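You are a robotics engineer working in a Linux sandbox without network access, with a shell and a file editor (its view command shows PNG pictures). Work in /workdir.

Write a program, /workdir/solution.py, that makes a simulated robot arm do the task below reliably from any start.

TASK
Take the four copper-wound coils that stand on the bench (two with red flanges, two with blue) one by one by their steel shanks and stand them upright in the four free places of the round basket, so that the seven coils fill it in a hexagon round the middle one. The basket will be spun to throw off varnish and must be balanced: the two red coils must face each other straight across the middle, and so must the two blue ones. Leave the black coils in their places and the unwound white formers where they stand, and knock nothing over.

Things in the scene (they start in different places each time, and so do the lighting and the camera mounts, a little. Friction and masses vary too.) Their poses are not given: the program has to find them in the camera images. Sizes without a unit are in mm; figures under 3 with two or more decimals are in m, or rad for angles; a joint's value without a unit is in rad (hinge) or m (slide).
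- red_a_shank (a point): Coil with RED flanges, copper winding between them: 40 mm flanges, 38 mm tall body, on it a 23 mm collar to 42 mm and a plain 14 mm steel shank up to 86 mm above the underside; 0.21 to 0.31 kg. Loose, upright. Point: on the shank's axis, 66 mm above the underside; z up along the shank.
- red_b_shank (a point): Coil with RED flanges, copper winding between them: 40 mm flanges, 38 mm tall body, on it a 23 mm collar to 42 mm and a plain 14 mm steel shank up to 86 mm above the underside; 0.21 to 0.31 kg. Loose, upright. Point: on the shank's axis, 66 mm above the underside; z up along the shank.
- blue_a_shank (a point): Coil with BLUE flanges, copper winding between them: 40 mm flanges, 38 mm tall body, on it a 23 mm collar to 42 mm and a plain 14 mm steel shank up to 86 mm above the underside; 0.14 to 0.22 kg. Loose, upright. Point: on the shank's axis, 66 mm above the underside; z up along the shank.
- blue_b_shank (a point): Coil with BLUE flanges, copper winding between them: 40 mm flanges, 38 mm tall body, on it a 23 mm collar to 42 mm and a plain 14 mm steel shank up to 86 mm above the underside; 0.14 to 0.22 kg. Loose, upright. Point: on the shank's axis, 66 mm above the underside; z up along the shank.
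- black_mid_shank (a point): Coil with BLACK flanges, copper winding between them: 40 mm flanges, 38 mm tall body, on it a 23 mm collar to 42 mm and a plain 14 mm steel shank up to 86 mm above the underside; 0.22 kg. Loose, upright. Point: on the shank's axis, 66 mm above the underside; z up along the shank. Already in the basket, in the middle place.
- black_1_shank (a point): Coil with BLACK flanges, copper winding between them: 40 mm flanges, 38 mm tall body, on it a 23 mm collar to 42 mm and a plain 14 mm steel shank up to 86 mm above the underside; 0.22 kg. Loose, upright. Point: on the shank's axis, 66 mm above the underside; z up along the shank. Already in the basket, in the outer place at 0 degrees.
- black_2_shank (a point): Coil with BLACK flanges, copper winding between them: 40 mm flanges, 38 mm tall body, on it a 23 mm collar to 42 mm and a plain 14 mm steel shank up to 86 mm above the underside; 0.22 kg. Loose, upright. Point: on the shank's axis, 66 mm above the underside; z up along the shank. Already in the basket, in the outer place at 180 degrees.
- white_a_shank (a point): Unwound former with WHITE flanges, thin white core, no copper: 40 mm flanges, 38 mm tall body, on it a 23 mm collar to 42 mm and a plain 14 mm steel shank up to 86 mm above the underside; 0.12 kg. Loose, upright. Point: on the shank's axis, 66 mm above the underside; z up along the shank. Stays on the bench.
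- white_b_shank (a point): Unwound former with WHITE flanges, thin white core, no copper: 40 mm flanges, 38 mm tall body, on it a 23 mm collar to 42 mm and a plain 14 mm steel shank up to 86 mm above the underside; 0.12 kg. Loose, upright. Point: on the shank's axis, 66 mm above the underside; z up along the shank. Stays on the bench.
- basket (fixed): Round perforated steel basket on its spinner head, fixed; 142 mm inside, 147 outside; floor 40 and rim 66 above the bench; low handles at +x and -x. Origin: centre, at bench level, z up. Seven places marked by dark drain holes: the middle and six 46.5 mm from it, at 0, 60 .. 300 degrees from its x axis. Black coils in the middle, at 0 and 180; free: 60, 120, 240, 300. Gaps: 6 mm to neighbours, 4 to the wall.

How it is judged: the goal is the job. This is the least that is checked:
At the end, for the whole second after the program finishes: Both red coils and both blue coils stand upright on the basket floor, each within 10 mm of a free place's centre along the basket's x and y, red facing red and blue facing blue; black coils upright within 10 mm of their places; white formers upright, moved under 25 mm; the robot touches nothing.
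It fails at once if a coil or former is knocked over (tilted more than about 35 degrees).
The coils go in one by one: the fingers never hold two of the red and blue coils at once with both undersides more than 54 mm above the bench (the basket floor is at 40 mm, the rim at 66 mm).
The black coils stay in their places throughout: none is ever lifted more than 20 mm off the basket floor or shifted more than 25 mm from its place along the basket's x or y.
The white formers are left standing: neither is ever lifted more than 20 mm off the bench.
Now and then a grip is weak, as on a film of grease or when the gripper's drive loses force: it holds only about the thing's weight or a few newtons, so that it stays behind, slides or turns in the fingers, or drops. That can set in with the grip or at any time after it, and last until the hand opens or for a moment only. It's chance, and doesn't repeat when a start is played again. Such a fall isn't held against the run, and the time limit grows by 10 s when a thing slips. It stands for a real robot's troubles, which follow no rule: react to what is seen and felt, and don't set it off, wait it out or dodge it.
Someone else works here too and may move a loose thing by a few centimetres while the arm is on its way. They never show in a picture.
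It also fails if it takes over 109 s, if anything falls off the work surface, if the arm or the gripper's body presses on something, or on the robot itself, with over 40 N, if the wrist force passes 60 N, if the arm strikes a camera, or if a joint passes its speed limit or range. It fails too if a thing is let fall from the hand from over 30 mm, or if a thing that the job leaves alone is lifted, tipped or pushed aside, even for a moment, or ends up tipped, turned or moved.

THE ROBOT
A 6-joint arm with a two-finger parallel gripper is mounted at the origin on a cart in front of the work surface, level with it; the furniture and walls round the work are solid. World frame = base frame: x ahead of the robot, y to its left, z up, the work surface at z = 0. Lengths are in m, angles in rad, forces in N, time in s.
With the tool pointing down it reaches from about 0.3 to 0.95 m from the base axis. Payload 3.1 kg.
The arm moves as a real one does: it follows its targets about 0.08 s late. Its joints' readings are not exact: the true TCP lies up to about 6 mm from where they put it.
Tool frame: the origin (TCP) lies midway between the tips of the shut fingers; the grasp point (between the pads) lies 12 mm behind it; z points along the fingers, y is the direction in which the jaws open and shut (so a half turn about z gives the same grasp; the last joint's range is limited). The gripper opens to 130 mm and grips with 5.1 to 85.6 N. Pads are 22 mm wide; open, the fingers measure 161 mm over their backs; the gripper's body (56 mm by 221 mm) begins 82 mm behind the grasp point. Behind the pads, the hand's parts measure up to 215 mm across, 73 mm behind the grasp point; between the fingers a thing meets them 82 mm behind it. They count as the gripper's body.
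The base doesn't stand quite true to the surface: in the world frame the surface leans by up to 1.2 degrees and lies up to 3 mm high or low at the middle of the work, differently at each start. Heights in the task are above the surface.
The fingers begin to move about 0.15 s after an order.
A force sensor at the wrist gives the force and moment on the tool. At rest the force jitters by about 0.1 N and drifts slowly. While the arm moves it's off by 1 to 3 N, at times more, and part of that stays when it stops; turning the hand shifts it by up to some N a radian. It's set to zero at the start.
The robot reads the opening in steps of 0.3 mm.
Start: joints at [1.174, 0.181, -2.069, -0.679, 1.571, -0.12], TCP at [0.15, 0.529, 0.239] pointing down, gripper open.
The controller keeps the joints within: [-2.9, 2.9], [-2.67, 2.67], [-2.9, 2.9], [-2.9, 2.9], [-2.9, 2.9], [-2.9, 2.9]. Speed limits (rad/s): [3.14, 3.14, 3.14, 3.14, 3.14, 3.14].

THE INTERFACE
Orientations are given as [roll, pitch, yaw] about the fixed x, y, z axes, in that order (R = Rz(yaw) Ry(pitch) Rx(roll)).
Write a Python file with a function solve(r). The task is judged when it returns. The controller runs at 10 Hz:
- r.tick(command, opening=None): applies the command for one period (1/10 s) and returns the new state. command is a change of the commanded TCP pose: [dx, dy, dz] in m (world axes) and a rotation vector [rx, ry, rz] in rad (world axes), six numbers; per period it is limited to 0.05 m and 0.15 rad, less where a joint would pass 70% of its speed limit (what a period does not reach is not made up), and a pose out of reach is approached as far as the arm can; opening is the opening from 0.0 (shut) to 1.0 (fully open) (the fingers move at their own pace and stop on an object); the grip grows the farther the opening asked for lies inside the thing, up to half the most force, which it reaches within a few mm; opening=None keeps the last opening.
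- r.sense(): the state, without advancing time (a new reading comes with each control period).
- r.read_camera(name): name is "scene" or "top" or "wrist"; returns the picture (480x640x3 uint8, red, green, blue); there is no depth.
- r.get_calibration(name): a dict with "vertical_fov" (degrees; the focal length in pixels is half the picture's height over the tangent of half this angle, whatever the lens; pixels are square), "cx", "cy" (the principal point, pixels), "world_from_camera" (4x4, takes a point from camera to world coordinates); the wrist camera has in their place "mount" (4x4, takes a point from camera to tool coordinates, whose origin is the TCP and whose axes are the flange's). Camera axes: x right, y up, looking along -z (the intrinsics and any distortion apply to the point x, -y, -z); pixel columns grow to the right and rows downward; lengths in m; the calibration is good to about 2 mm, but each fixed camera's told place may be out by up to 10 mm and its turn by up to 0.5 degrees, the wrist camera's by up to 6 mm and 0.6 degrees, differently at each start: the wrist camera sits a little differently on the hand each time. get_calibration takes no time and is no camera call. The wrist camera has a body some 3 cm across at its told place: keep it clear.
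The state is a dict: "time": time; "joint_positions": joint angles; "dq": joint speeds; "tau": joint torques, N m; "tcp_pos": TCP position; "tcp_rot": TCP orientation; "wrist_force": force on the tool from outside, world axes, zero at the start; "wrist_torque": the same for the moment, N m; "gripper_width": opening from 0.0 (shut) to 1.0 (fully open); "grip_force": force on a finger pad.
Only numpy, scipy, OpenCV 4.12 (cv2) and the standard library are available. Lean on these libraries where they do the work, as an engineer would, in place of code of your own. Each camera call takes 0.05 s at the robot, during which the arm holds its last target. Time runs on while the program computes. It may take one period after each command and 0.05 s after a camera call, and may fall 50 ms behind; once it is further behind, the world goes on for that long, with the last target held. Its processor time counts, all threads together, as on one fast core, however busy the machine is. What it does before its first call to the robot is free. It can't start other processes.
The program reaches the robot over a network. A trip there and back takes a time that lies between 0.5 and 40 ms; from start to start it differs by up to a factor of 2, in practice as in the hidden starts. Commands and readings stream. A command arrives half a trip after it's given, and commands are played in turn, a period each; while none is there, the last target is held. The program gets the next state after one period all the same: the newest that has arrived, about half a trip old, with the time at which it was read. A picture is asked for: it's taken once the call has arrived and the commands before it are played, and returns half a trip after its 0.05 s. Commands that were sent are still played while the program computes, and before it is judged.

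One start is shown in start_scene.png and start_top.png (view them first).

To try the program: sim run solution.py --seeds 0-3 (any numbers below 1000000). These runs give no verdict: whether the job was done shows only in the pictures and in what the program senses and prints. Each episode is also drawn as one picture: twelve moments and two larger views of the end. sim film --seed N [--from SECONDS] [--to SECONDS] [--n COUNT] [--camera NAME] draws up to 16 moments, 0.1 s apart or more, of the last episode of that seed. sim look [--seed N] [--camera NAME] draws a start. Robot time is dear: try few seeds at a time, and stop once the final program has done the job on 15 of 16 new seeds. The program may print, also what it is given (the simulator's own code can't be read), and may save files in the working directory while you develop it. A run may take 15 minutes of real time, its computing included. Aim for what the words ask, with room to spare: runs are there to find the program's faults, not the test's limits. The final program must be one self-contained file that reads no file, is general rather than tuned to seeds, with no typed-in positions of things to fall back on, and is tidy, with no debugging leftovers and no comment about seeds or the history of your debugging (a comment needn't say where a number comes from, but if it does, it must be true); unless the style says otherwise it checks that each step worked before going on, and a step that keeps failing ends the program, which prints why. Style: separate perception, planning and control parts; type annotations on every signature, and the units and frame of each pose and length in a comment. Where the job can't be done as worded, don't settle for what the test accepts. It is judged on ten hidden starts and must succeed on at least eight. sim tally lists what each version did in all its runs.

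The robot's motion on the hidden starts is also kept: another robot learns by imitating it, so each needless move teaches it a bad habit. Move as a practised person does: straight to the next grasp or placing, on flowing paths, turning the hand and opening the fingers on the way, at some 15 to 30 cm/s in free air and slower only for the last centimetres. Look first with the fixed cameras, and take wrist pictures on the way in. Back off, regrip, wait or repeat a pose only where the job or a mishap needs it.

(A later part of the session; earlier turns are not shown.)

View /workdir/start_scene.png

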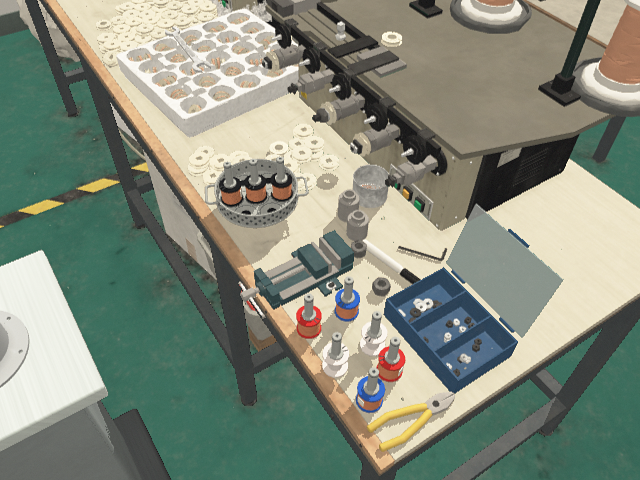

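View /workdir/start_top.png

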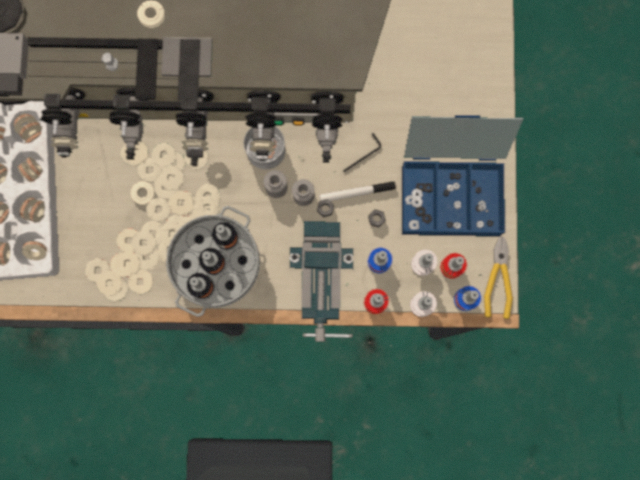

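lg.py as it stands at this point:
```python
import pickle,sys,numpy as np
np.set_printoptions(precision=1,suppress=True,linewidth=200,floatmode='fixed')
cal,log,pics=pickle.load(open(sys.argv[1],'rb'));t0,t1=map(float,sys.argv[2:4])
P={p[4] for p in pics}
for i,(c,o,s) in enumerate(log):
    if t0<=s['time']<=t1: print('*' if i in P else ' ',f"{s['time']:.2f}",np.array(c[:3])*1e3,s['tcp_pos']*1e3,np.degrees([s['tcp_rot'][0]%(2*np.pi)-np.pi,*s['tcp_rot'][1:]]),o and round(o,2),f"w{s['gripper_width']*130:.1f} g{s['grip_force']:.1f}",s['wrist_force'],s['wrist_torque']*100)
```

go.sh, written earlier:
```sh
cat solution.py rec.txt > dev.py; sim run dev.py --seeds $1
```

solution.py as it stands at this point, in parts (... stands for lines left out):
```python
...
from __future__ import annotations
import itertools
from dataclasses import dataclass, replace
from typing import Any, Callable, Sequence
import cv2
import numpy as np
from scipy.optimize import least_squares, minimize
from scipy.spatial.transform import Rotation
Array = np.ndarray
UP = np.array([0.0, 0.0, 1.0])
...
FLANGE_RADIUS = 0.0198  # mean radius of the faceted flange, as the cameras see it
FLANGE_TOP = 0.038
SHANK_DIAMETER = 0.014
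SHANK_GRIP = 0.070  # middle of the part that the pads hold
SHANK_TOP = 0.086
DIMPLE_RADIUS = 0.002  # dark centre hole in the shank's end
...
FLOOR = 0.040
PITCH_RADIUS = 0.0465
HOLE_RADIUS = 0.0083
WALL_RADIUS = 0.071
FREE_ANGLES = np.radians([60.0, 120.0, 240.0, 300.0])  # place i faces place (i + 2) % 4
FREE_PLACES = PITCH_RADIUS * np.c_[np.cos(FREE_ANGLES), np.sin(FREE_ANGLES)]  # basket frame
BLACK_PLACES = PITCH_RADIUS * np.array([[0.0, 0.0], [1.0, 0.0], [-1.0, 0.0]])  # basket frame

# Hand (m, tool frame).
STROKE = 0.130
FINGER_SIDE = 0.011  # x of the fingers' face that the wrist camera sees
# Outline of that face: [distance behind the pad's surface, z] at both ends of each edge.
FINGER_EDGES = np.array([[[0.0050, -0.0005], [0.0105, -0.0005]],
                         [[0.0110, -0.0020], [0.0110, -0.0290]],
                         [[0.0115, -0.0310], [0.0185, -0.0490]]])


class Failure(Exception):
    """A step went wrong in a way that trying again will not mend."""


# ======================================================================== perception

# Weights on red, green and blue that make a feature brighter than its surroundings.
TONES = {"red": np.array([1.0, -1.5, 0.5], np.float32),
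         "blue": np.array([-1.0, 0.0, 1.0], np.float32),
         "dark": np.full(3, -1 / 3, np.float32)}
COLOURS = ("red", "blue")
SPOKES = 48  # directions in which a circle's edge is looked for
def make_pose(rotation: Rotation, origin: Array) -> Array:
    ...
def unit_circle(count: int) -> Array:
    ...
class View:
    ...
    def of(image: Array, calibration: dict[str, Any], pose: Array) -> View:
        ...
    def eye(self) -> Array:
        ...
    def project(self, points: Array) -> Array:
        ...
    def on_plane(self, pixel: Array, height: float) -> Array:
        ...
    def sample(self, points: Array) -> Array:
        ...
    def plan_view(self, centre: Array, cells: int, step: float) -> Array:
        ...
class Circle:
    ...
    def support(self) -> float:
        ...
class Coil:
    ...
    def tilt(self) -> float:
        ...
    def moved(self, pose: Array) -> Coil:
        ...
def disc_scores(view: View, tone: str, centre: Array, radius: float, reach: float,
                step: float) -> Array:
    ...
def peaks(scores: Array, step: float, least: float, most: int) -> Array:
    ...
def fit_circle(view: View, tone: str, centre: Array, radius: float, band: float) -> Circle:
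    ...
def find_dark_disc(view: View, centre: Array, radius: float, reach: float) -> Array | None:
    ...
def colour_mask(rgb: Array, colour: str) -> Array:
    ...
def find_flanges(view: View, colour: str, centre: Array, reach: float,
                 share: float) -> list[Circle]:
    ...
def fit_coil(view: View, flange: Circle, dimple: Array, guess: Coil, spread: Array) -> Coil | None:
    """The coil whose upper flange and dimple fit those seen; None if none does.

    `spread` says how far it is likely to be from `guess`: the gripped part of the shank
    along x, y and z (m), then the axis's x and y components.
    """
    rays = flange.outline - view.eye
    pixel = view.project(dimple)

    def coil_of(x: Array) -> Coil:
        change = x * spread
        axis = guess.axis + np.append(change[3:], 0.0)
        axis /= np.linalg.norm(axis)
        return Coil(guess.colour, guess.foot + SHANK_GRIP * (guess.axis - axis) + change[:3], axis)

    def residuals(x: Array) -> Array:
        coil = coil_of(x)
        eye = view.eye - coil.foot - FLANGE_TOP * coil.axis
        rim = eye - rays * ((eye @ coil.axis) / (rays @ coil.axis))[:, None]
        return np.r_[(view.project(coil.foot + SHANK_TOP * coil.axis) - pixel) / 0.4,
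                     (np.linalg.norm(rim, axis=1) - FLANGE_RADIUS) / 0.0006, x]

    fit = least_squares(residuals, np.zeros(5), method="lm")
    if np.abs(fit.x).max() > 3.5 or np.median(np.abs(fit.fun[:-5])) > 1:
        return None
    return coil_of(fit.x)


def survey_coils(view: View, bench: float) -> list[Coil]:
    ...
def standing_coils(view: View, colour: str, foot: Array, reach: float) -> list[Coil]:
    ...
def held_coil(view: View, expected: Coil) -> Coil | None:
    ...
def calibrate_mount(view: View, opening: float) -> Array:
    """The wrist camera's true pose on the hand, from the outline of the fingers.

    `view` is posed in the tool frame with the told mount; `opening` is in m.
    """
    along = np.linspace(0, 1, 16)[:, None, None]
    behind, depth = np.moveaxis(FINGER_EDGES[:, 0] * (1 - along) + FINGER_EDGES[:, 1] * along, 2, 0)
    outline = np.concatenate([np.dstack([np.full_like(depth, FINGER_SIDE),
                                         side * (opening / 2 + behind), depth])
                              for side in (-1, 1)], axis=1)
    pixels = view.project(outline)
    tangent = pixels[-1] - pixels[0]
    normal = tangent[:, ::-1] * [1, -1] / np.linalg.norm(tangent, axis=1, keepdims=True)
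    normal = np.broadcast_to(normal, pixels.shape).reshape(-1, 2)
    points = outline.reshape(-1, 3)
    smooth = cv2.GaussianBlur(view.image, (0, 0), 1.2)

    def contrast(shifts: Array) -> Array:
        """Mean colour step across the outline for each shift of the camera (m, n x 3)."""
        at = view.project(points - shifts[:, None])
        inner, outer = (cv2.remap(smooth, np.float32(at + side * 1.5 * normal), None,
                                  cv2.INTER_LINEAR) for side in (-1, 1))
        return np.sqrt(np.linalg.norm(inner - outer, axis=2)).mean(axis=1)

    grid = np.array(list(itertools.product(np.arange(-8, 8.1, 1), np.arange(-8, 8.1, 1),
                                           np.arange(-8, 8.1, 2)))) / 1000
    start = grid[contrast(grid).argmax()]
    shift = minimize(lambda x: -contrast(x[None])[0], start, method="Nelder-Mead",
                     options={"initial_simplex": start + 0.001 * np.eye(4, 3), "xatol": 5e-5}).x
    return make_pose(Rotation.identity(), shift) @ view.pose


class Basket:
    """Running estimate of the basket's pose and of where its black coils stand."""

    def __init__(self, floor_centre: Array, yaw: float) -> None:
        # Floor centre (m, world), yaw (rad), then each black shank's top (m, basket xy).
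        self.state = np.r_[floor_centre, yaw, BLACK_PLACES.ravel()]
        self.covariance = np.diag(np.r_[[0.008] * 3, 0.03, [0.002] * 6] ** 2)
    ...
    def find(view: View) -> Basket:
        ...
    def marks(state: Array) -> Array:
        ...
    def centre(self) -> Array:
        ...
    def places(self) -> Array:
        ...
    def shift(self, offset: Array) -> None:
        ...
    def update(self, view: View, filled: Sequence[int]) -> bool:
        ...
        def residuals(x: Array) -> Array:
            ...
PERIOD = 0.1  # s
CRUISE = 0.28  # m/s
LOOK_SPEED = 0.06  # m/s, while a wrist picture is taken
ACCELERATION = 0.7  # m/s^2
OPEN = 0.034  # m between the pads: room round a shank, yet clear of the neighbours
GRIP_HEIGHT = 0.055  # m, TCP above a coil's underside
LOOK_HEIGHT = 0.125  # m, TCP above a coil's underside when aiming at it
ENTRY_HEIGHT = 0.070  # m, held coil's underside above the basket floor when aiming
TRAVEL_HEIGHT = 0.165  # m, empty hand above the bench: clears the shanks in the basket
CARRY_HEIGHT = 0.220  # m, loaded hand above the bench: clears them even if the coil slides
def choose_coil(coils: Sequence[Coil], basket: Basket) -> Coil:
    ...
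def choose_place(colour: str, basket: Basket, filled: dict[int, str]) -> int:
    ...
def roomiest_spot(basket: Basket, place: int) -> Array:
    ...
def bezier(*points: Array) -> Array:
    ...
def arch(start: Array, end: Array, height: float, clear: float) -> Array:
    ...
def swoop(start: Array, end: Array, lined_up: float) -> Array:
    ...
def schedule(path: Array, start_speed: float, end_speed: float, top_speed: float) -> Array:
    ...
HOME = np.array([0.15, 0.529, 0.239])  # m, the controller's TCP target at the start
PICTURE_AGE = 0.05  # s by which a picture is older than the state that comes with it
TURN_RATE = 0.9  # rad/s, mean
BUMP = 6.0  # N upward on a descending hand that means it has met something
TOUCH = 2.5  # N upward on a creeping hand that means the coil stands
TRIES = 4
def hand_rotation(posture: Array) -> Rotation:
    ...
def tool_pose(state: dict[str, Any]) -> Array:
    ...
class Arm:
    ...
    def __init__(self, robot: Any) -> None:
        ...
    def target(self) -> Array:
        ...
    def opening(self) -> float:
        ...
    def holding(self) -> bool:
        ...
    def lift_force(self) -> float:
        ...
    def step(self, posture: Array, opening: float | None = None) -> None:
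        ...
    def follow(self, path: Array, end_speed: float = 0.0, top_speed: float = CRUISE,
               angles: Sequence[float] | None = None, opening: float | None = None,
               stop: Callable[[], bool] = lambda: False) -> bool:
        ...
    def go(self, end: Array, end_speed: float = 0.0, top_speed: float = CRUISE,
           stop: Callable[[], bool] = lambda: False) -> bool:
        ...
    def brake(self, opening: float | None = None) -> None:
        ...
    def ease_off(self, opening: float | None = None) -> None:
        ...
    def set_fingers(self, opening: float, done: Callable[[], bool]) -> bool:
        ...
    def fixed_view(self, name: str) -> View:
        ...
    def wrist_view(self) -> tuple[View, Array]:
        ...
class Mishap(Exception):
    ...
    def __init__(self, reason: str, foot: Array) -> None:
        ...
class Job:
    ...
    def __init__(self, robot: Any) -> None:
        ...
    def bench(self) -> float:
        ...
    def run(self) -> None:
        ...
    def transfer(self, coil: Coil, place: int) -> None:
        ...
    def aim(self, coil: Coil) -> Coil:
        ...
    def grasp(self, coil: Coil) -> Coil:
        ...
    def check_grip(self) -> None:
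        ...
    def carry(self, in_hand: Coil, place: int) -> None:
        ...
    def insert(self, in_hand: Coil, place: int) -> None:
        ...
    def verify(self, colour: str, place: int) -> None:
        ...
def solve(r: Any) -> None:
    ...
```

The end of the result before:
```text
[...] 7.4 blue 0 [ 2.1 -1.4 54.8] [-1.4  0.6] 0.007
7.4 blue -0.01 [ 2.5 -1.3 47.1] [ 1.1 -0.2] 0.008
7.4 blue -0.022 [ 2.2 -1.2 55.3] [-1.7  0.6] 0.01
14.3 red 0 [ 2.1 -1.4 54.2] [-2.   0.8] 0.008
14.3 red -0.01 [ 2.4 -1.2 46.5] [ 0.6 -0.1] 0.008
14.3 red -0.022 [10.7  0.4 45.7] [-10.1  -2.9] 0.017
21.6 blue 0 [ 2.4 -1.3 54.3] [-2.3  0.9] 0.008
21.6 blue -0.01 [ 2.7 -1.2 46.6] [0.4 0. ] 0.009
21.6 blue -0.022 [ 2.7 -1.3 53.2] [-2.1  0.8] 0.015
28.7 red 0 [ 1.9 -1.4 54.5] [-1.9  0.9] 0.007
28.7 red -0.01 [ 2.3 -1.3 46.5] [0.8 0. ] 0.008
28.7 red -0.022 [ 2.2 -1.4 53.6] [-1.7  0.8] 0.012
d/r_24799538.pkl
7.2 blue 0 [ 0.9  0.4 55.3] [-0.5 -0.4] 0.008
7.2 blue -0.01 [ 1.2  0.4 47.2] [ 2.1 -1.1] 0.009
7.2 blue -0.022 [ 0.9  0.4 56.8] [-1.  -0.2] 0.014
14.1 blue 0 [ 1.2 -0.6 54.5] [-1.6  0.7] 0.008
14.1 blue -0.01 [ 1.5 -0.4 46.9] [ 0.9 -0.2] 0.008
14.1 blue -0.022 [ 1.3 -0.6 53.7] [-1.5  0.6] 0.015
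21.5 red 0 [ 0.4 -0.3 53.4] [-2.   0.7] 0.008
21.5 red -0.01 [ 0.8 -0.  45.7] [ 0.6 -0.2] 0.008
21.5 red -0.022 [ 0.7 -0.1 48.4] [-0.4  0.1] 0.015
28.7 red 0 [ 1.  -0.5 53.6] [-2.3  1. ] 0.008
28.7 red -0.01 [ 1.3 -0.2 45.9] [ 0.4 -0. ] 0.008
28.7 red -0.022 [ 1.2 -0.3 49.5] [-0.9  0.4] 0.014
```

```bash
cd /workdir; sed -i 's/if np.abs(fit.x).max() > 3.5 or/if np.linalg.norm(fit.x) > 3 or/' solution.py; sh go.sh 3-8
```

```text
seed 3: ran (32.78 s, 0.15 s of it while the program computed)
  peaks (forces smoothed over 0.04 s; joint_speed as a share of its limit): {'wrist_N': 11.64, 'joint_speed': 0.29}; upsets: ['red_a was moved 25 mm at 3.4 s']
  printed:
    aim 3.91 [ 1.6  5.3 -1.1] [-1.8 -0.5]
    grip 13.5 17.4 [-0.2 -0.7 -0.4]
    entry 7.2 True [2.  0.7 0.3] [-3.3 -0.5] [ -0.4   2.1 -98.6] [0.2 0.5 0. ] [515.1  -0.8  43.1]
    down [ 0.2 -0.4 -3.5] 4.6
    placed [(array([ 1.2,  0.2, -1.2]), array([-1.9, -0.5]))]
    aim 11.19 [ 0.5 -0.4 -1.1] [-1.9 -0.6]
    grip 13.5 17.7 [-0.6 -0.6  0. ]
    entry 14.19 True [1.2 0.8 0.2] [-2.8 -0.6] [ -2.1   0.5 -76.7] [-0.6 -1.4  0. ] [513.7  -1.3  43. ]
    down [ 0.1 -0.3 -2. ] 5.4
    placed [(array([ 0.2, -1.5, -1.9]), array([-2.2, -0.8]))]
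    aim 17.88 [-54.7  -4.8   0.8] [-1.8 -0.3]
    aim 18.37 [ 1.1  0.4 -0.9] [-2.  -0.5]
    grip 13.5 17.7 [ 0.  -0.2  0.1]
    entry 21.47 True [-0.   0.7  0.2] [-2.6 -0.4] [  1.    1.4 -76.9] [ 0. -1.  0.] [513.9  -0.9  42.8]
    down [-0.1 -0.3 -2.1] 6.4
    placed [(array([ 0.8, -1.9, -0.8]), array([-2. , -0.5]))]
    aim 25.16 [40.3 25.  -0.6] [-1.5 -0.3]
    aim 25.65 [ 0.6 -1.2  0. ] [-2.3 -0.6]
    grip 13.5 17.1 [-0.6 -0.4 -0.4]
    entry 28.94 True [1.2 0.7 0.3] [-2.9 -0.5] [ -0.2   0.9 -78. ] [ 0.2 -0.5  0. ] [514.9  -1.4  43.2]
    down [ 1.5 -0.4 -2.2] 12.0
    placed [(array([ 1.8, -0.5,  0.2]), array([-2. , -0.5]))]
    d/r_25020978.pkl
seed 4: ran (33.47 s, 0.13 s of it while the program computed)
  peaks (forces smoothed over 0.04 s; joint_speed as a share of its limit): {'wrist_N': 11.48, 'joint_speed': 0.28}
  printed:
    aim 4.06 [ 6.  -4.3 -4.9] [0.2 0.2]
    grip 13.2 42.8 [ 1.   1.3 -0.4]
    entry 7.44 True [ 1.2  3.6 -0. ] [-0.8 -0.4] [   0.3   -3.1 -100.5] [0. 1. 0.] [554.2  19.7  36.5]
    down [ 1.4 -0.3 -2.7] 12.0
    placed [(array([ 1.7,  1. , -1.3]), array([-0. ,  0.2]))]
    aim 11.39 [ 0.1 -1.4  0.9] [0.2 0.3]
    grip 13.2 42.7 [0.3 0.3 0.1]
    entry 14.78 True [0.9 3.  0. ] [-0.2  0.2] [  2.2  -5.6 -75.4] [0.9 0.4 0. ] [555.8  19.4  36.8]
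    down [ 0.7  0.5 -3.3] 6.3
    placed [(array([ 2.7,  1.6, -1.8]), array([-0.1,  0.1]))]
    aim 18.94 [ 0.1 -0.7  0.5] [0.1 0.3]
    grip 13.2 42.7 [ 0.5  0.5 -0.5]
    entry 22.22 True [0.6 3.3 0.1] [-0.4 -0.1] [ -1.9  -7.  -77.4] [0. 0. 0.] [554.2  18.7  37.5]
    down [ 0.3 -0.1 -3.7] 4.5
    placed [(array([ 1.3,  0. , -1.2]), array([0.2, 0.2]))]
    aim 26.08 [-0.8 -0.4  1.6] [0.3 0.2]
    grip 13.2 42.7 [ 0.4  0.3 -0.2]
    entry 29.67 False [1.3 3.3 0.2] [-0.4 -0. ] [ -0.   -5.7 -76.7] [ 0.5 -0.2  0. ] [554.2  18.7  37.5]
    down [ 0.2  0.6 -3.8] 5.2
    placed [(array([ 1.3,  0.7, -2.9]), array([-0.,  0.]))]
    d/r_25028423.pkl
seed 5: ran (33.68 s, 0.12 s of it while the program computed)
  peaks (forces smoothed over 0.04 s; joint_speed as a share of its limit): {'wrist_N': 7.31, 'joint_speed': 0.32}
  printed:
    aim 3.75 [  0.8  -3.  -10. ] [-0.5 -0.9]
    grip 13.2 43.0 [-0.9 -1.3  0.1]
    entry 6.93 True [1.  2.1 0.2] [-1.7 -0.5] [ -0.9   3.3 -91.8] [-0.7 -0.7  0. ] [548.8  33.7  39.5]
    down [ 0.1 -0.3 -3.8] 1.0
    placed [(array([-0.9, -1.2, -4.4]), array([-0.7, -0.9]))]
    aim 10.89 [-0.1 -0.5  0.4] [-0.7 -0.9]
    grip 13.2 43.0 [-0.8 -0.9  0.1]
    entry 14.38 True [0.7 1.7 0.1] [-1.6 -0.1] [ -0.1   0.3 -77.1] [0. 0. 0.] [549.6  33.9  39.2]
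    down [ 0.2 -0.5 -2. ] 5.3
    placed [(array([ 0.9, -0.1, -2.4]), array([-1. , -0.9]))]
    aim 18.54 [-0.3 -0.7 -1.6] [-0.8 -0.9]
    grip 13.2 43.0 [-1.  -1.3 -0.1]
    entry 22.23 True [0.5 1.8 0.5] [-1.6 -0.2] [ -0.9  -0.3 -77.5] [-0.2  0.5  0. ] [549.5  33.6  39.2]
    down [ 1.  -0.4 -2.9] 7.1
    placed [(array([ 1.3,  0.5, -1.4]), array([-0.6, -1. ]))]
    aim 26.48 [ 0.3 -0.5 -0.2] [-0.8 -0.9]
    grip 13.2 43.0 [-0.8 -1.2 -0.5]
    entry 29.87 True [ 0.8  2.1 -0.1] [-1.7 -0.3] [ -2.4  -0.3 -78.4] [-0.4 -0.4  0. ] [548.8  33.6  39.1]
    down [ 0.5 -0.4 -3.3] 4.9
    placed [(array([ 0.7, -0.7, -2.2]), array([-0.7, -0.9]))]
    d/r_25030306.pkl
seed 6: ran (32.03 s, 0.12 s of it while the program computed)
  peaks (forces smoothed over 0.04 s; joint_speed as a share of its limit): {'wrist_N': 10.67, 'joint_speed': 0.31}
  printed:
    aim 3.86 [ 3.3 -2.4 14.1] [ 0.1 -0.4]
    grip 13.2 43.0 [ 0.6  0.5 -0.5]
    entry 6.74 True [ 1.3 -1.6  0.3] [-0.8 -1.4] [  1.6  -0.6 -98.5] [-0.4  0.9  0. ] [541.8   2.3  58.7]
    down [ 0.1 -0.5 -3.6] 5.2
    placed [(array([ 0.7, -0.3, -2.7]), array([-0. , -0.3]))]
    aim 10.32 [1.3 0.1 2.5] [ 0.2 -0.2]
    grip 12.9 43.0 [0.3 0.9 0. ]
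    entry 13.4 True [ 0.9 -1.8 -0.1] [-0.1 -1.1] [  1.9  -1.4 -76.6] [0.4 0.4 0. ] [543.2   2.   58.8]
    down [ 1.1 -0.3 -2.8] 8.6
    placed [(array([ 1.8, -0.3, -3.6]), array([-0. , -0.3]))]
    aim 17.38 [-0.4 -0.2  1.5] [ 0.2 -0.1]
    grip 13.2 43.0 [ 1.1  1.5 -0. ]
    entry 20.76 True [ 0.7 -2.   0.2] [ 0. -1.] [  1.4  -0.1 -77.2] [0.4 0.4 0. ] [543.2   2.6  58.5]
    down [ 1.4 -0.6 -2.5] 9.8
    placed [(array([ 2.4, -0.3, -2.9]), array([ 0. , -0.4]))]
    aim 24.93 [-1.6  0.4  0.1] [ 0.3 -0.2]
    grip 13.2 43.0 [ 1.   1.1 -0.2]
    entry 28.22 True [ 0.7 -1.9  0.5] [-0.2 -1.2] [ -0.8  -2.1 -77.5] [-0.2 -0.5  0. ] [541.9   1.7  58.8]
    down [ 0.  -0.9 -3.8] 1.9
    placed [(array([ 0.5, -1.7, -3.4]), array([ 0.1, -0.3]))]
    d/r_25028776.pkl
seed 7: ran (32.99 s, 0.13 s of it while the program computed)
  peaks (forces smoothed over 0.04 s; joint_speed as a share of its limit): {'wrist_N': 7.93, 'joint_speed': 0.31}
  printed:
    aim 3.79 [-2.1 -3.2  1.2] [-0.9 -0.9]
    grip 13.5 17.6 [-0.7 -1.5 -0.2]
    entry 6.88 True [ 1.8  1.1 -0.3] [-1.9 -0.5] [ -1.1   1.8 -94.3] [ 0.2 -0.5  0. ] [540.4  37.8  48.6]
    down [ 0.3 -0.4 -3.4] 3.6
    placed [(array([ 1.2, -1. , -1.8]), array([-1.2, -0.9]))]
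    aim 10.88 [-1.  -0.7 -2.6] [-1.3 -0.8]
    grip 13.5 17.6 [-0.9 -1.3 -0.2]
    entry 14.38 True [1.3 0.8 0.4] [-2.1 -0.4] [  0.1   1.5 -77.5] [0. 0. 0.] [542.2  37.9  48.9]
    down [ 0.3  0.3 -3.3] 4.4
    placed [(array([ 1. ,  0.6, -1.5]), array([-1.1, -0.8]))]
    aim 18.47 [-1.  -1.2 -3.5] [-1.3 -0.7]
    grip 13.5 17.2 [-0.7 -0.8  0.1]
    entry 21.67 True [1.1 1.1 0.3] [-1.9 -0.6] [ -2.2   0.2 -77.1] [-0.4 -0.4  0. ] [540.5  37.3  48.2]
    down [ 0.1 -0.2 -3.7] 0.5
    placed [(array([ 0.1, -1.1, -2.2]), array([-1.1, -0.8]))]
    aim 25.65 [-1.2 -0.7 -1.7] [-1.2 -0.7]
    grip 13.5 16.8 [-0.9 -1.  -0. ]
    entry 29.35 False [1.1 0.9 0. ] [-1.5 -0.2] [ -1.3   1.2 -76.6] [ 0.  -0.5  0. ] [540.5  37.3  48.2]
    down [ 0.1 -0.4 -0.3] 5.5
    placed [(array([ 0.9, -0.8,  1.2]), array([-1.1, -0.8]))]
    d/r_25085696.pkl
seed 8: ran (33.17 s, 0.09 s of it while the program computed)
  peaks (forces smoothed over 0.04 s; joint_speed as a share of its limit): {'wrist_N': 6.27, 'joint_speed': 0.32}; upsets: ['red_a was moved 16 mm at 3.7 s']
  printed:
    aim 3.83 [ 0.5 -1.1 -1.8] [-0.5  0.7]
    grip 13.2 43.0 [ 0.9  1.4 -0.4]
    entry 7.31 True [ 0.9 -0.1  0.6] [-1.7 -0.6] [  1.4   0.3 -97.9] [ 0.  -0.5  0. ] [527.9  43.   43.3]
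    down [ 0.1 -0.2 -3.8] 1.0
    placed [(array([ 0.2, -1.1, -2.5]), array([-0.5,  0.3]))]
    aim 11.28 [10.5 12.7  1.7] [-0.4  0.7]
    aim 11.57 [0.3 0.1 0.3] [-0.5  0.6]
    grip 13.2 43.0 [ 0.4  0.1 -0.3]
    entry 14.35 True [0.4 0.1 0.3] [-0.9 -0.6] [  0.7  -3.6 -77.8] [-0.2 -0.5  0. ] [527.6  42.3  43.1]
    down [ 0.2 -0.8 -3.7] 6.7
    placed [(array([ 1. , -2. , -2.5]), array([-0.5,  0.3]))]
    aim 18.32 [0.  0.4 2. ] [-0.6  0.6]
    grip 13.2 43.0 [ 0.4  0.4 -0.5]
    entry 21.7 True [ 1.1 -0.2  0.3] [-1.7 -0.4] [ -1.3  -2.2 -78.6] [0. 0. 0.] [527.4  42.5  43. ]
    down [ 0.2 -1.1 -3.6] 4.2
    placed [(array([ 0.9, -1.7, -2.1]), array([-0.7,  0.4]))]
    aim 25.67 [-0.1  0.9  3.5] [-0.4  0.6]
    grip 13.2 43.0 [0.7 0.7 0.1]
    entry 29.36 True [ 0.6 -0.3 -0.2] [-0.8 -0.3] [  1.8  -2.2 -75.3] [0.  0.5 0. ] [528.   42.9  43.7]
    down [ 0.3 -0.3 -3.7] 2.9
    placed [(array([ 0.4, -0.5, -4.3]), array([-1. ,  0.4]))]
    d/r_25127913.pkl
seed 3 drawn, picture: /workdir/pics/film_15_3.png
seed 4 drawn, picture: /workdir/pics/film_15_4.png
seed 5 drawn, picture: /workdir/pics/film_15_5.png
seed 6 drawn, picture: /workdir/pics/film_15_6.png
seed 7 drawn, picture: /workdir/pics/film_15_7.png
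seed 8 drawn, picture: /workdir/pics/film_15_8.png
6 run
```

```bash
cd /workdir; cat > t4.py <<'E'
from solution import *
import pickle,glob,time,sys
np.set_printoptions(precision=1,suppress=True,linewidth=200)
rows=[]
for f in sys.argv[1:]:
    cal,log,pics=pickle.load(open(f,'rb'));c=cal['wrist']
    M=calibrate_mount(View.of(pics[1][1],c,c['mount']),pics[1][3]['gripper_width']*.13);print(f,pics[1][3]['gripper_width'],(M-c['mount'])[:3,3]*1e3)
    row=[]
    held=[p for p in pics[2:] if p[3]['grip_force']>1][0]
    for p,(x0,x1) in ((pics[1],(60,640)),(pics[2],(260,500)),(held,(260,500))):
        v=View.of(p[1],c,M);w=p[3]['gripper_width']*.13
        im=cv2.resize(cv2.convertScaleAbs(p[1],alpha=1.5),None,fx=1.8,fy=1.8,interpolation=cv2.INTER_CUBIC)
        for sg in(-1,1):
            for e in FINGER_EDGES:
                q=(v.project(np.c_[[.011]*2,sg*(w/2+e[:,0]),e[:,1]])+.5)*1.8-.5;cv2.line(im,*(q*16).astype(int),(255,255,0),1,cv2.LINE_AA,4)
        row.append(im[430:780,int(x0*1.8):int(x1*1.8)])
    rows.append(np.hstack(row))
cv2.imwrite('pics/a.png',np.vstack(rows)[...,::-1])
E
python3 t4.py d/r_25028423.pkl d/r_25030306.pkl d/r_25028776.pkl d/r_25127913.pkl; python3 lg.py d/r_25028423.pkl 11.3 13
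```

View /workdir/pics/a.png

```text
d/r_25028423.pkl 1.0006442705936494 [-3.3 -4.4  3.9]
d/r_25030306.pkl 1.0006442705936494 [-5.  -4.   4.2]
d/r_25028776.pkl 1.0006442705936494 [ 6.1  0.3 -7.7]
d/r_25127913.pkl 1.0006442705936494 [2.9 1.4 1.2]
  11.32 [-0.2 -1.2 -9.1] [ 465.6 -296.4  130.2] [-0.2  0.0  0.1] 0.26 w33.9 g0.0 [-0.6  0.1 -1.2] [-8.8  1.0 -0.6]
* 11.49 [  0.0  -0.3 -10.8] [ 466.2 -298.3  119.6] [-0.2 -0.1  0.1] None w33.9 g0.0 [1.7 1.3 1.6] [-0.8 -2.6 -1.4]
  11.59 [  0.0  -0.7 -11.4] [ 465.9 -298.1  109.1] [-0.2 -0.0  0.0] None w33.9 g0.0 [-0.2  1.9 -0.3] [ 5.3  3.5 -1.2]
  11.69 [  0.0  -0.4 -11.4] [ 466.0 -298.3   97.4] [-0.1 -0.0  0.0] None w33.9 g0.0 [-0.0  1.9 -0.2] [ 2.7 -0.0 -0.5]
  11.79 [ -0.1   0.2 -11.4] [ 466.0 -298.5   85.9] [-0.1 -0.0  0.0] None w33.9 g0.0 [0.9 1.1 0.5] [ 2.6 -0.1 -0.8]
  11.89 [ -0.1   0.2 -11.4] [ 465.9 -298.3   74.4] [-0.1  0.0  0.0] None w33.9 g0.0 [-1.5  1.1  1.2] [ 3.0 -0.8 -1.0]
  11.99 [-0.1  0.1 -9.4] [ 465.6 -298.2   63.2] [-0.1  0.0  0.0] None w33.9 g0.0 [0.8 1.0 0.4] [ 3.1  2.1 -0.5]
  12.09 [-0.0  0.1 -3.2] [ 465.2 -297.7   54.4] [-0.0  0.1  0.0] None w33.9 g0.0 [ 0.1  1.5 -0.5] [ 4.8  1.0 -2.3]
  12.19 [ 0.1 -0.0  0.0] [ 465.3 -297.7   51.2] [-0.0  0.0 -0.0] 0.0 w33.9 g0.0 [-0.1  1.8 -0.5] [ 3.1  0.6 -2.5]
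  12.29 [0.0 0.0 0.0] [ 465.6 -297.7   51.0] [-0.1 -0.0 -0.0] 0.0 w31.9 g0.0 [ 0.2  1.4 -0.3] [ 2.1  0.3 -1.1]
  12.39 [0.0 0.0 0.0] [ 465.9 -297.5   51.1] [-0.0 -0.1 -0.1] 0.0 w13.2 g42.7 [ 0.4  0.6 -0.7] [ -1.8 -10.9  -0.8]
  12.49 [0.0 0.0 3.4] [ 465.9 -297.1   51.0] [-0.1 -0.0 -0.0] None w13.2 g42.7 [ 0.8  0.7 -1.7] [ -4.6 -11.5  -1.1]
  12.59 [ 0.0  0.0 10.0] [ 463.7 -296.5   53.2] [ 0.2  0.3 -0.1] None w13.2 g42.7 [-2.0 -0.6 -4.4] [-39.7  35.1  -0.4]
  12.69 [ 0.0  0.0 16.7] [ 463.8 -294.7   63.3] [ 0.4  0.2 -0.1] None w13.2 g42.7 [ 1.3  2.7 -4.0] [ 8.0  2.7 -2.3]
  12.79 [ 0.1 -0.1 23.5] [ 463.3 -295.8   80.7] [ 0.2  0.3 -0.1] None w13.2 g42.7 [ 0.8  1.6 -3.6] [ 4.2  0.3 -1.2]
  12.89 [ 0.1  0.0 27.4] [ 463.8 -295.9  104.2] [ 0.2  0.3 -0.1] None w13.2 g42.7 [ 0.6  1.2 -3.1] [ 4.7 -2.2 -0.4]
  12.99 [ 0.9  3.4 27.1] [ 464.2 -295.9  131.5] [ 0.1  0.2 -0.1] None w13.2 g42.7 [ 1.2  0.4 -2.1] [-8.3  0.6 -2.7]
```

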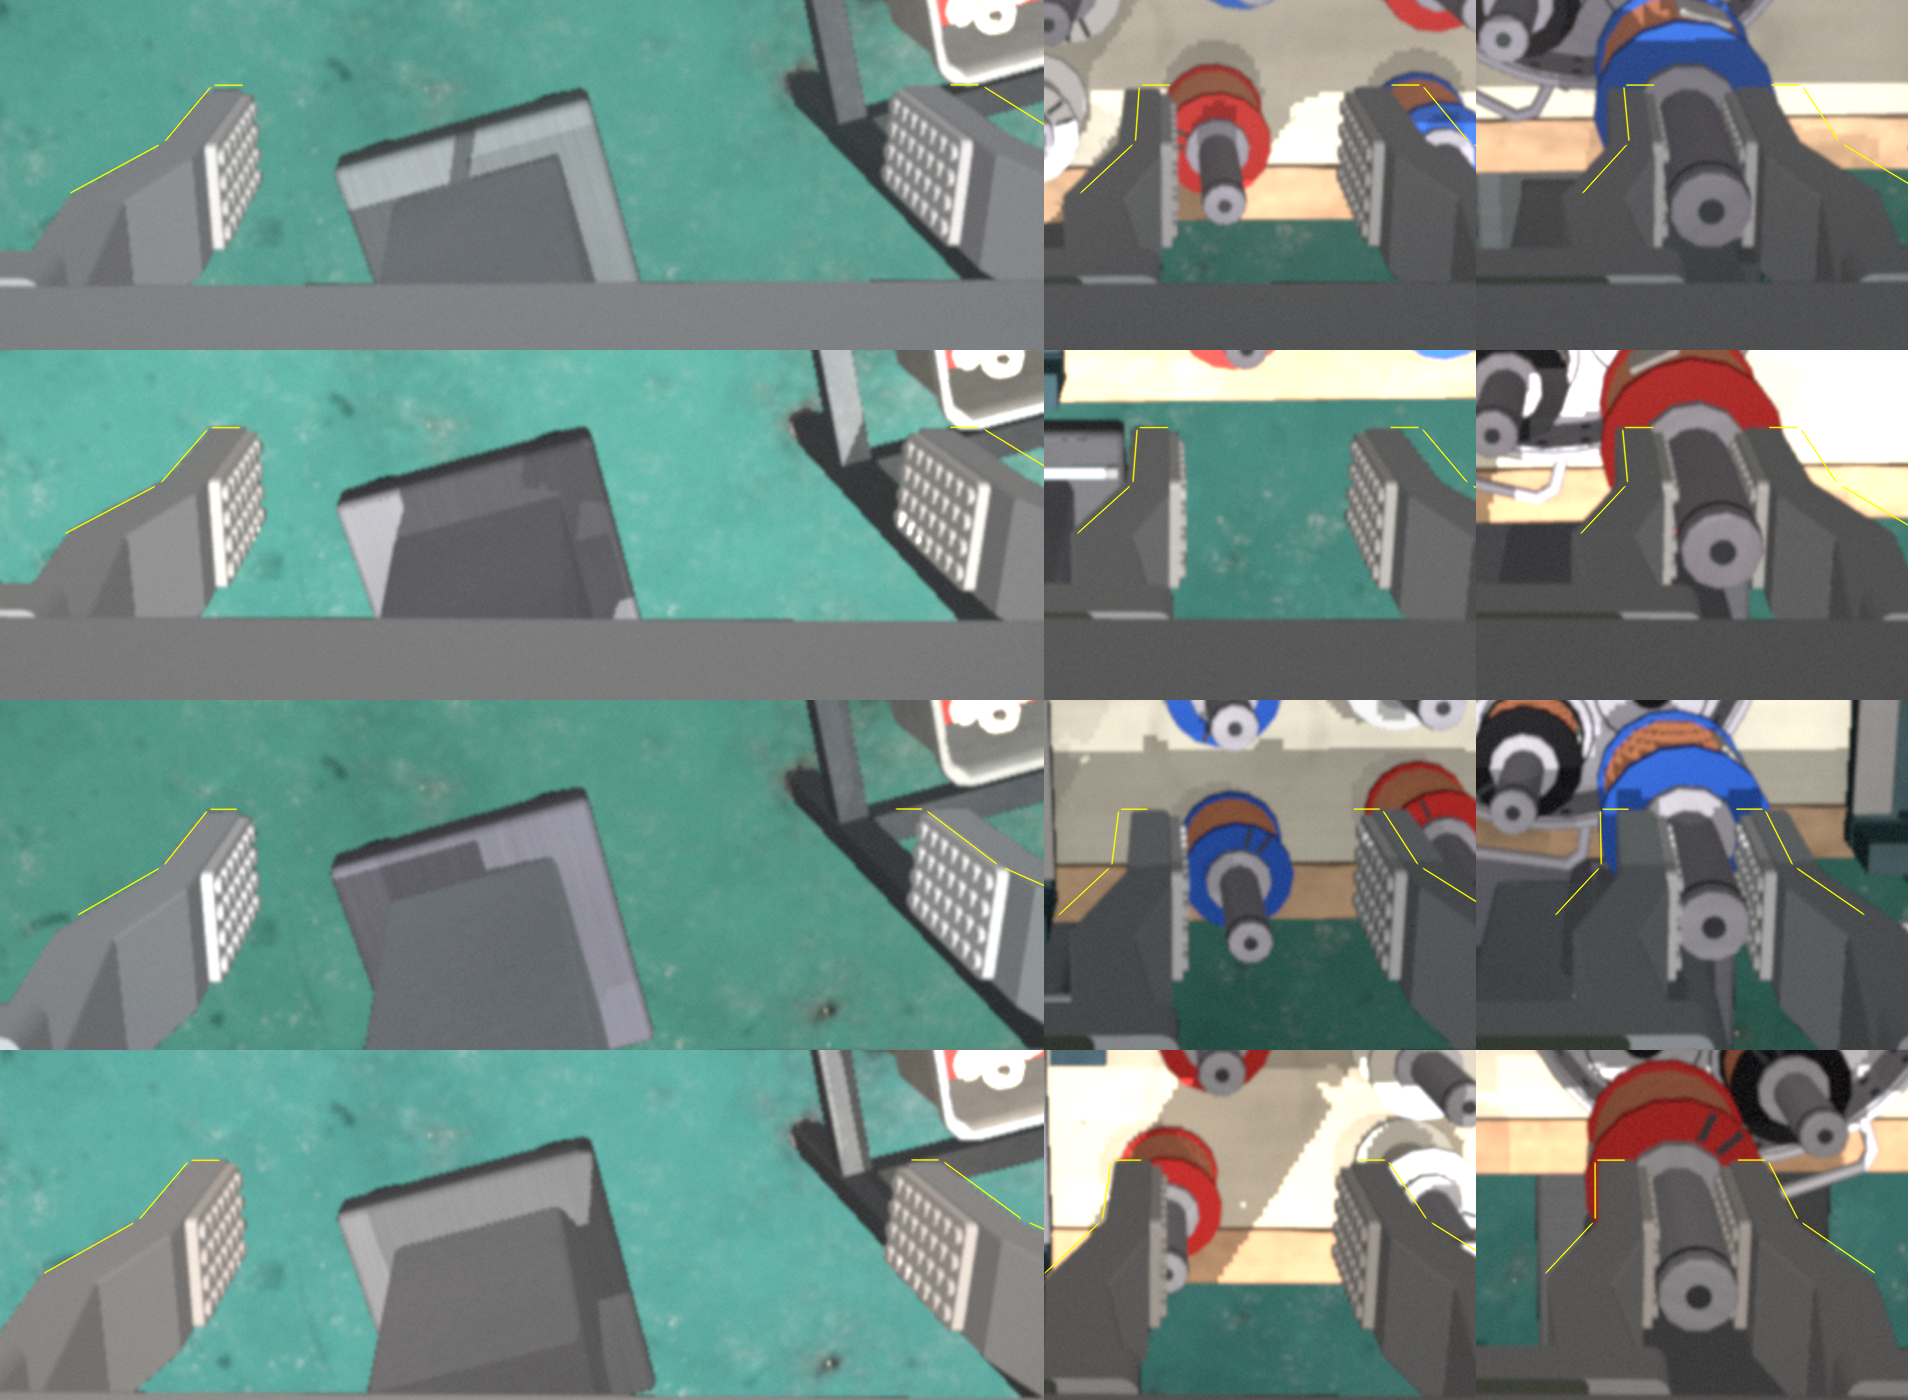

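```bash
cd /workdir; cat > ed.py <<'E'
s=open('solution.py').read()
def cut(a,b,new):
    global s
    i=s.index(a);j=s.index(b,i) if b else len(s);s=s[:i]+new+s[j:]
def rep(a,b):
    global s
    assert s.count(a)==1,(a,s.count(a))
    s=s.replace(a,b)
def save(): open('solution.py','w').write(s)
E
python3 - <<'E'
from ed import *
cut("FINGER_SIDE =","\n\nclass Failure",'''# A finger's outline as the wrist camera sees it, edge by edge in one sense round it:
# [x, distance behind the pad's face, z] at both ends of each edge.
FINGER_EDGES = np.array([[[-11.0, 0.3, -28.0], [-11.0, 0.3, -5.0]],
                         [[-9.0, 0.3, -3.0], [8.0, 0.3, -3.0]],
                         [[11.0, 5.0, -0.5], [11.0, 10.5, -0.5]],
                         [[11.0, 11.0, -2.0], [11.0, 11.0, -29.0]],
                         [[11.0, 11.5, -31.0], [11.0, 18.5, -49.0]]]) / 1000
''')
cut("    along = np.linspace(0, 1, 16)","class Basket",'''    finger = np.linspace(FINGER_EDGES[:, 0], FINGER_EDGES[:, 1], 10) + [0, opening / 2, 0]
    outline = np.concatenate([finger[::-1] * [1, -1, 1], finger], axis=1)
    pixels = view.project(outline)
    tangent = pixels[-1] - pixels[0]
    outward = tangent[:, ::-1] * [1, -1] / np.linalg.norm(tangent, axis=1, keepdims=True)
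    outward = np.broadcast_to(outward, pixels.shape).reshape(-1, 2)
    points = outline.reshape(-1, 3)
    smooth = cv2.GaussianBlur(view.image, (0, 0), 1.2)

    def contrast(shifts: Array, gap: float) -> Array:
        """For each shift of the camera (m): a step `gap` pixels either side, and grey within."""
        at = view.project(points - shifts[:, None])
        inner, outer = (cv2.remap(smooth, np.float32(at + side * gap * outward), None,
                                  cv2.INTER_LINEAR) for side in (-1, 1))
        tint = [np.abs(rgb[..., 1] - rgb[..., 0]) for rgb in (inner, outer)]
        return (np.sqrt(np.linalg.norm(inner - outer, axis=2))
                + 0.15 * (tint[1] - 2 * tint[0])).mean(axis=1)

    across = np.arange(-9, 9.1, 1.5) / 1000
    grid = np.array(list(itertools.product(across, across, across[::2])))
    shift = grid[contrast(grid, 4.0).argmax()]
    for gap in (3.0, 1.5):
        shift = minimize(lambda x: -contrast(x[None], gap)[0], shift, method="Nelder-Mead",
                         options={"initial_simplex": shift + 0.001 * np.eye(4, 3),
                                  "xatol": 1e-4, "fatol": 0.01}).x
    return make_pose(Rotation.identity(), shift) @ view.pose


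''')
rep("0.0198 ","0.0197 ")
save()
E
cat >> t4.py <<'E'
E
sed -i 's/np.c_\[\[.011\]\*2,sg\*(w\/2+e\[:,0\]),e\[:,1\]\]/np.c_[e[:,0],sg*(w\/2+e[:,1]),e[:,2]]/' t4.py
python3 t4.py d/r_25028423.pkl d/r_25030306.pkl d/r_25028776.pkl d/r_25127913.pkl
cat > t5.py <<'E'
from solution import *
import pickle,glob,time,sys
np.set_printoptions(precision=1,suppress=True,linewidth=200)
for f in sys.argv[1:]:
    cal,log,pics=pickle.load(open(f,'rb'));c=cal['wrist'];t=time.time()
    M=calibrate_mount(View.of(pics[1][1],c,c['mount']),.13);t=time.time()-t;o=[]
    for n,im,a,b,_ in pics[2:]:
        if n=='wrist' and b['grip_force']>1:
            T=tool_pose(b);v=View.of(im,c,T@M);d=find_dark_disc(v,T[:3]@[0,0,-.031,1],.002,.008)
            if d is not None:o.append((np.linalg.inv(T)@np.r_[d,1])[1]*1e3)
    print(f,(M-c['mount'])[:3,3]*1e3,round(t,3),np.array(o))
E
python3 t5.py d/r_*
```

View /workdir/pics/a.png

```text
d/r_25028423.pkl 1.0006442705936494 [ 0.6 -0.7 -4.4]
d/r_25030306.pkl 1.0006442705936494 [-2.8 -2.1 -2.1]
d/r_25028776.pkl 1.0006442705936494 [ 2.1 -2.3  4.7]
d/r_25127913.pkl 1.0006442705936494 [2.7 1.1 1.6]
d/r_24741725.pkl [3.9 3.3 1.4] 0.032 [-0.2 -0.1]
d/r_24768085.pkl [ 4.9 -2.3  2.1] 0.024 [0.1 0.  0.4 0.5 0.5]
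d/r_24799538.pkl [ 5.6 -1.6 -0.2] 0.025 [-0.5  0.2  0.7  0.9]
d/r_25020978.pkl [ 1.5 -0.5  2.1] 0.024 [0.4 0.3 0.2 0.5]
d/r_25028423.pkl [ 0.5 -0.7 -4.3] 0.024 [1.3 1.1 1.2 1.1]
d/r_25028776.pkl [ 2.  -2.3  4.8] 0.025 [-1.  -1.3 -1.3 -1.1]
d/r_25030306.pkl [-2.8 -2.1 -2.1] 0.025 [1.5 1.2 1.4 1.2]
d/r_25085696.pkl [1.8 0.7 2.1] 0.026 [-0.1  0.1  0.1 -0.3]
d/r_25127913.pkl [2.7 1.1 1.7] 0.026 [ 0.2  0.1  0.1 -0.2]
```

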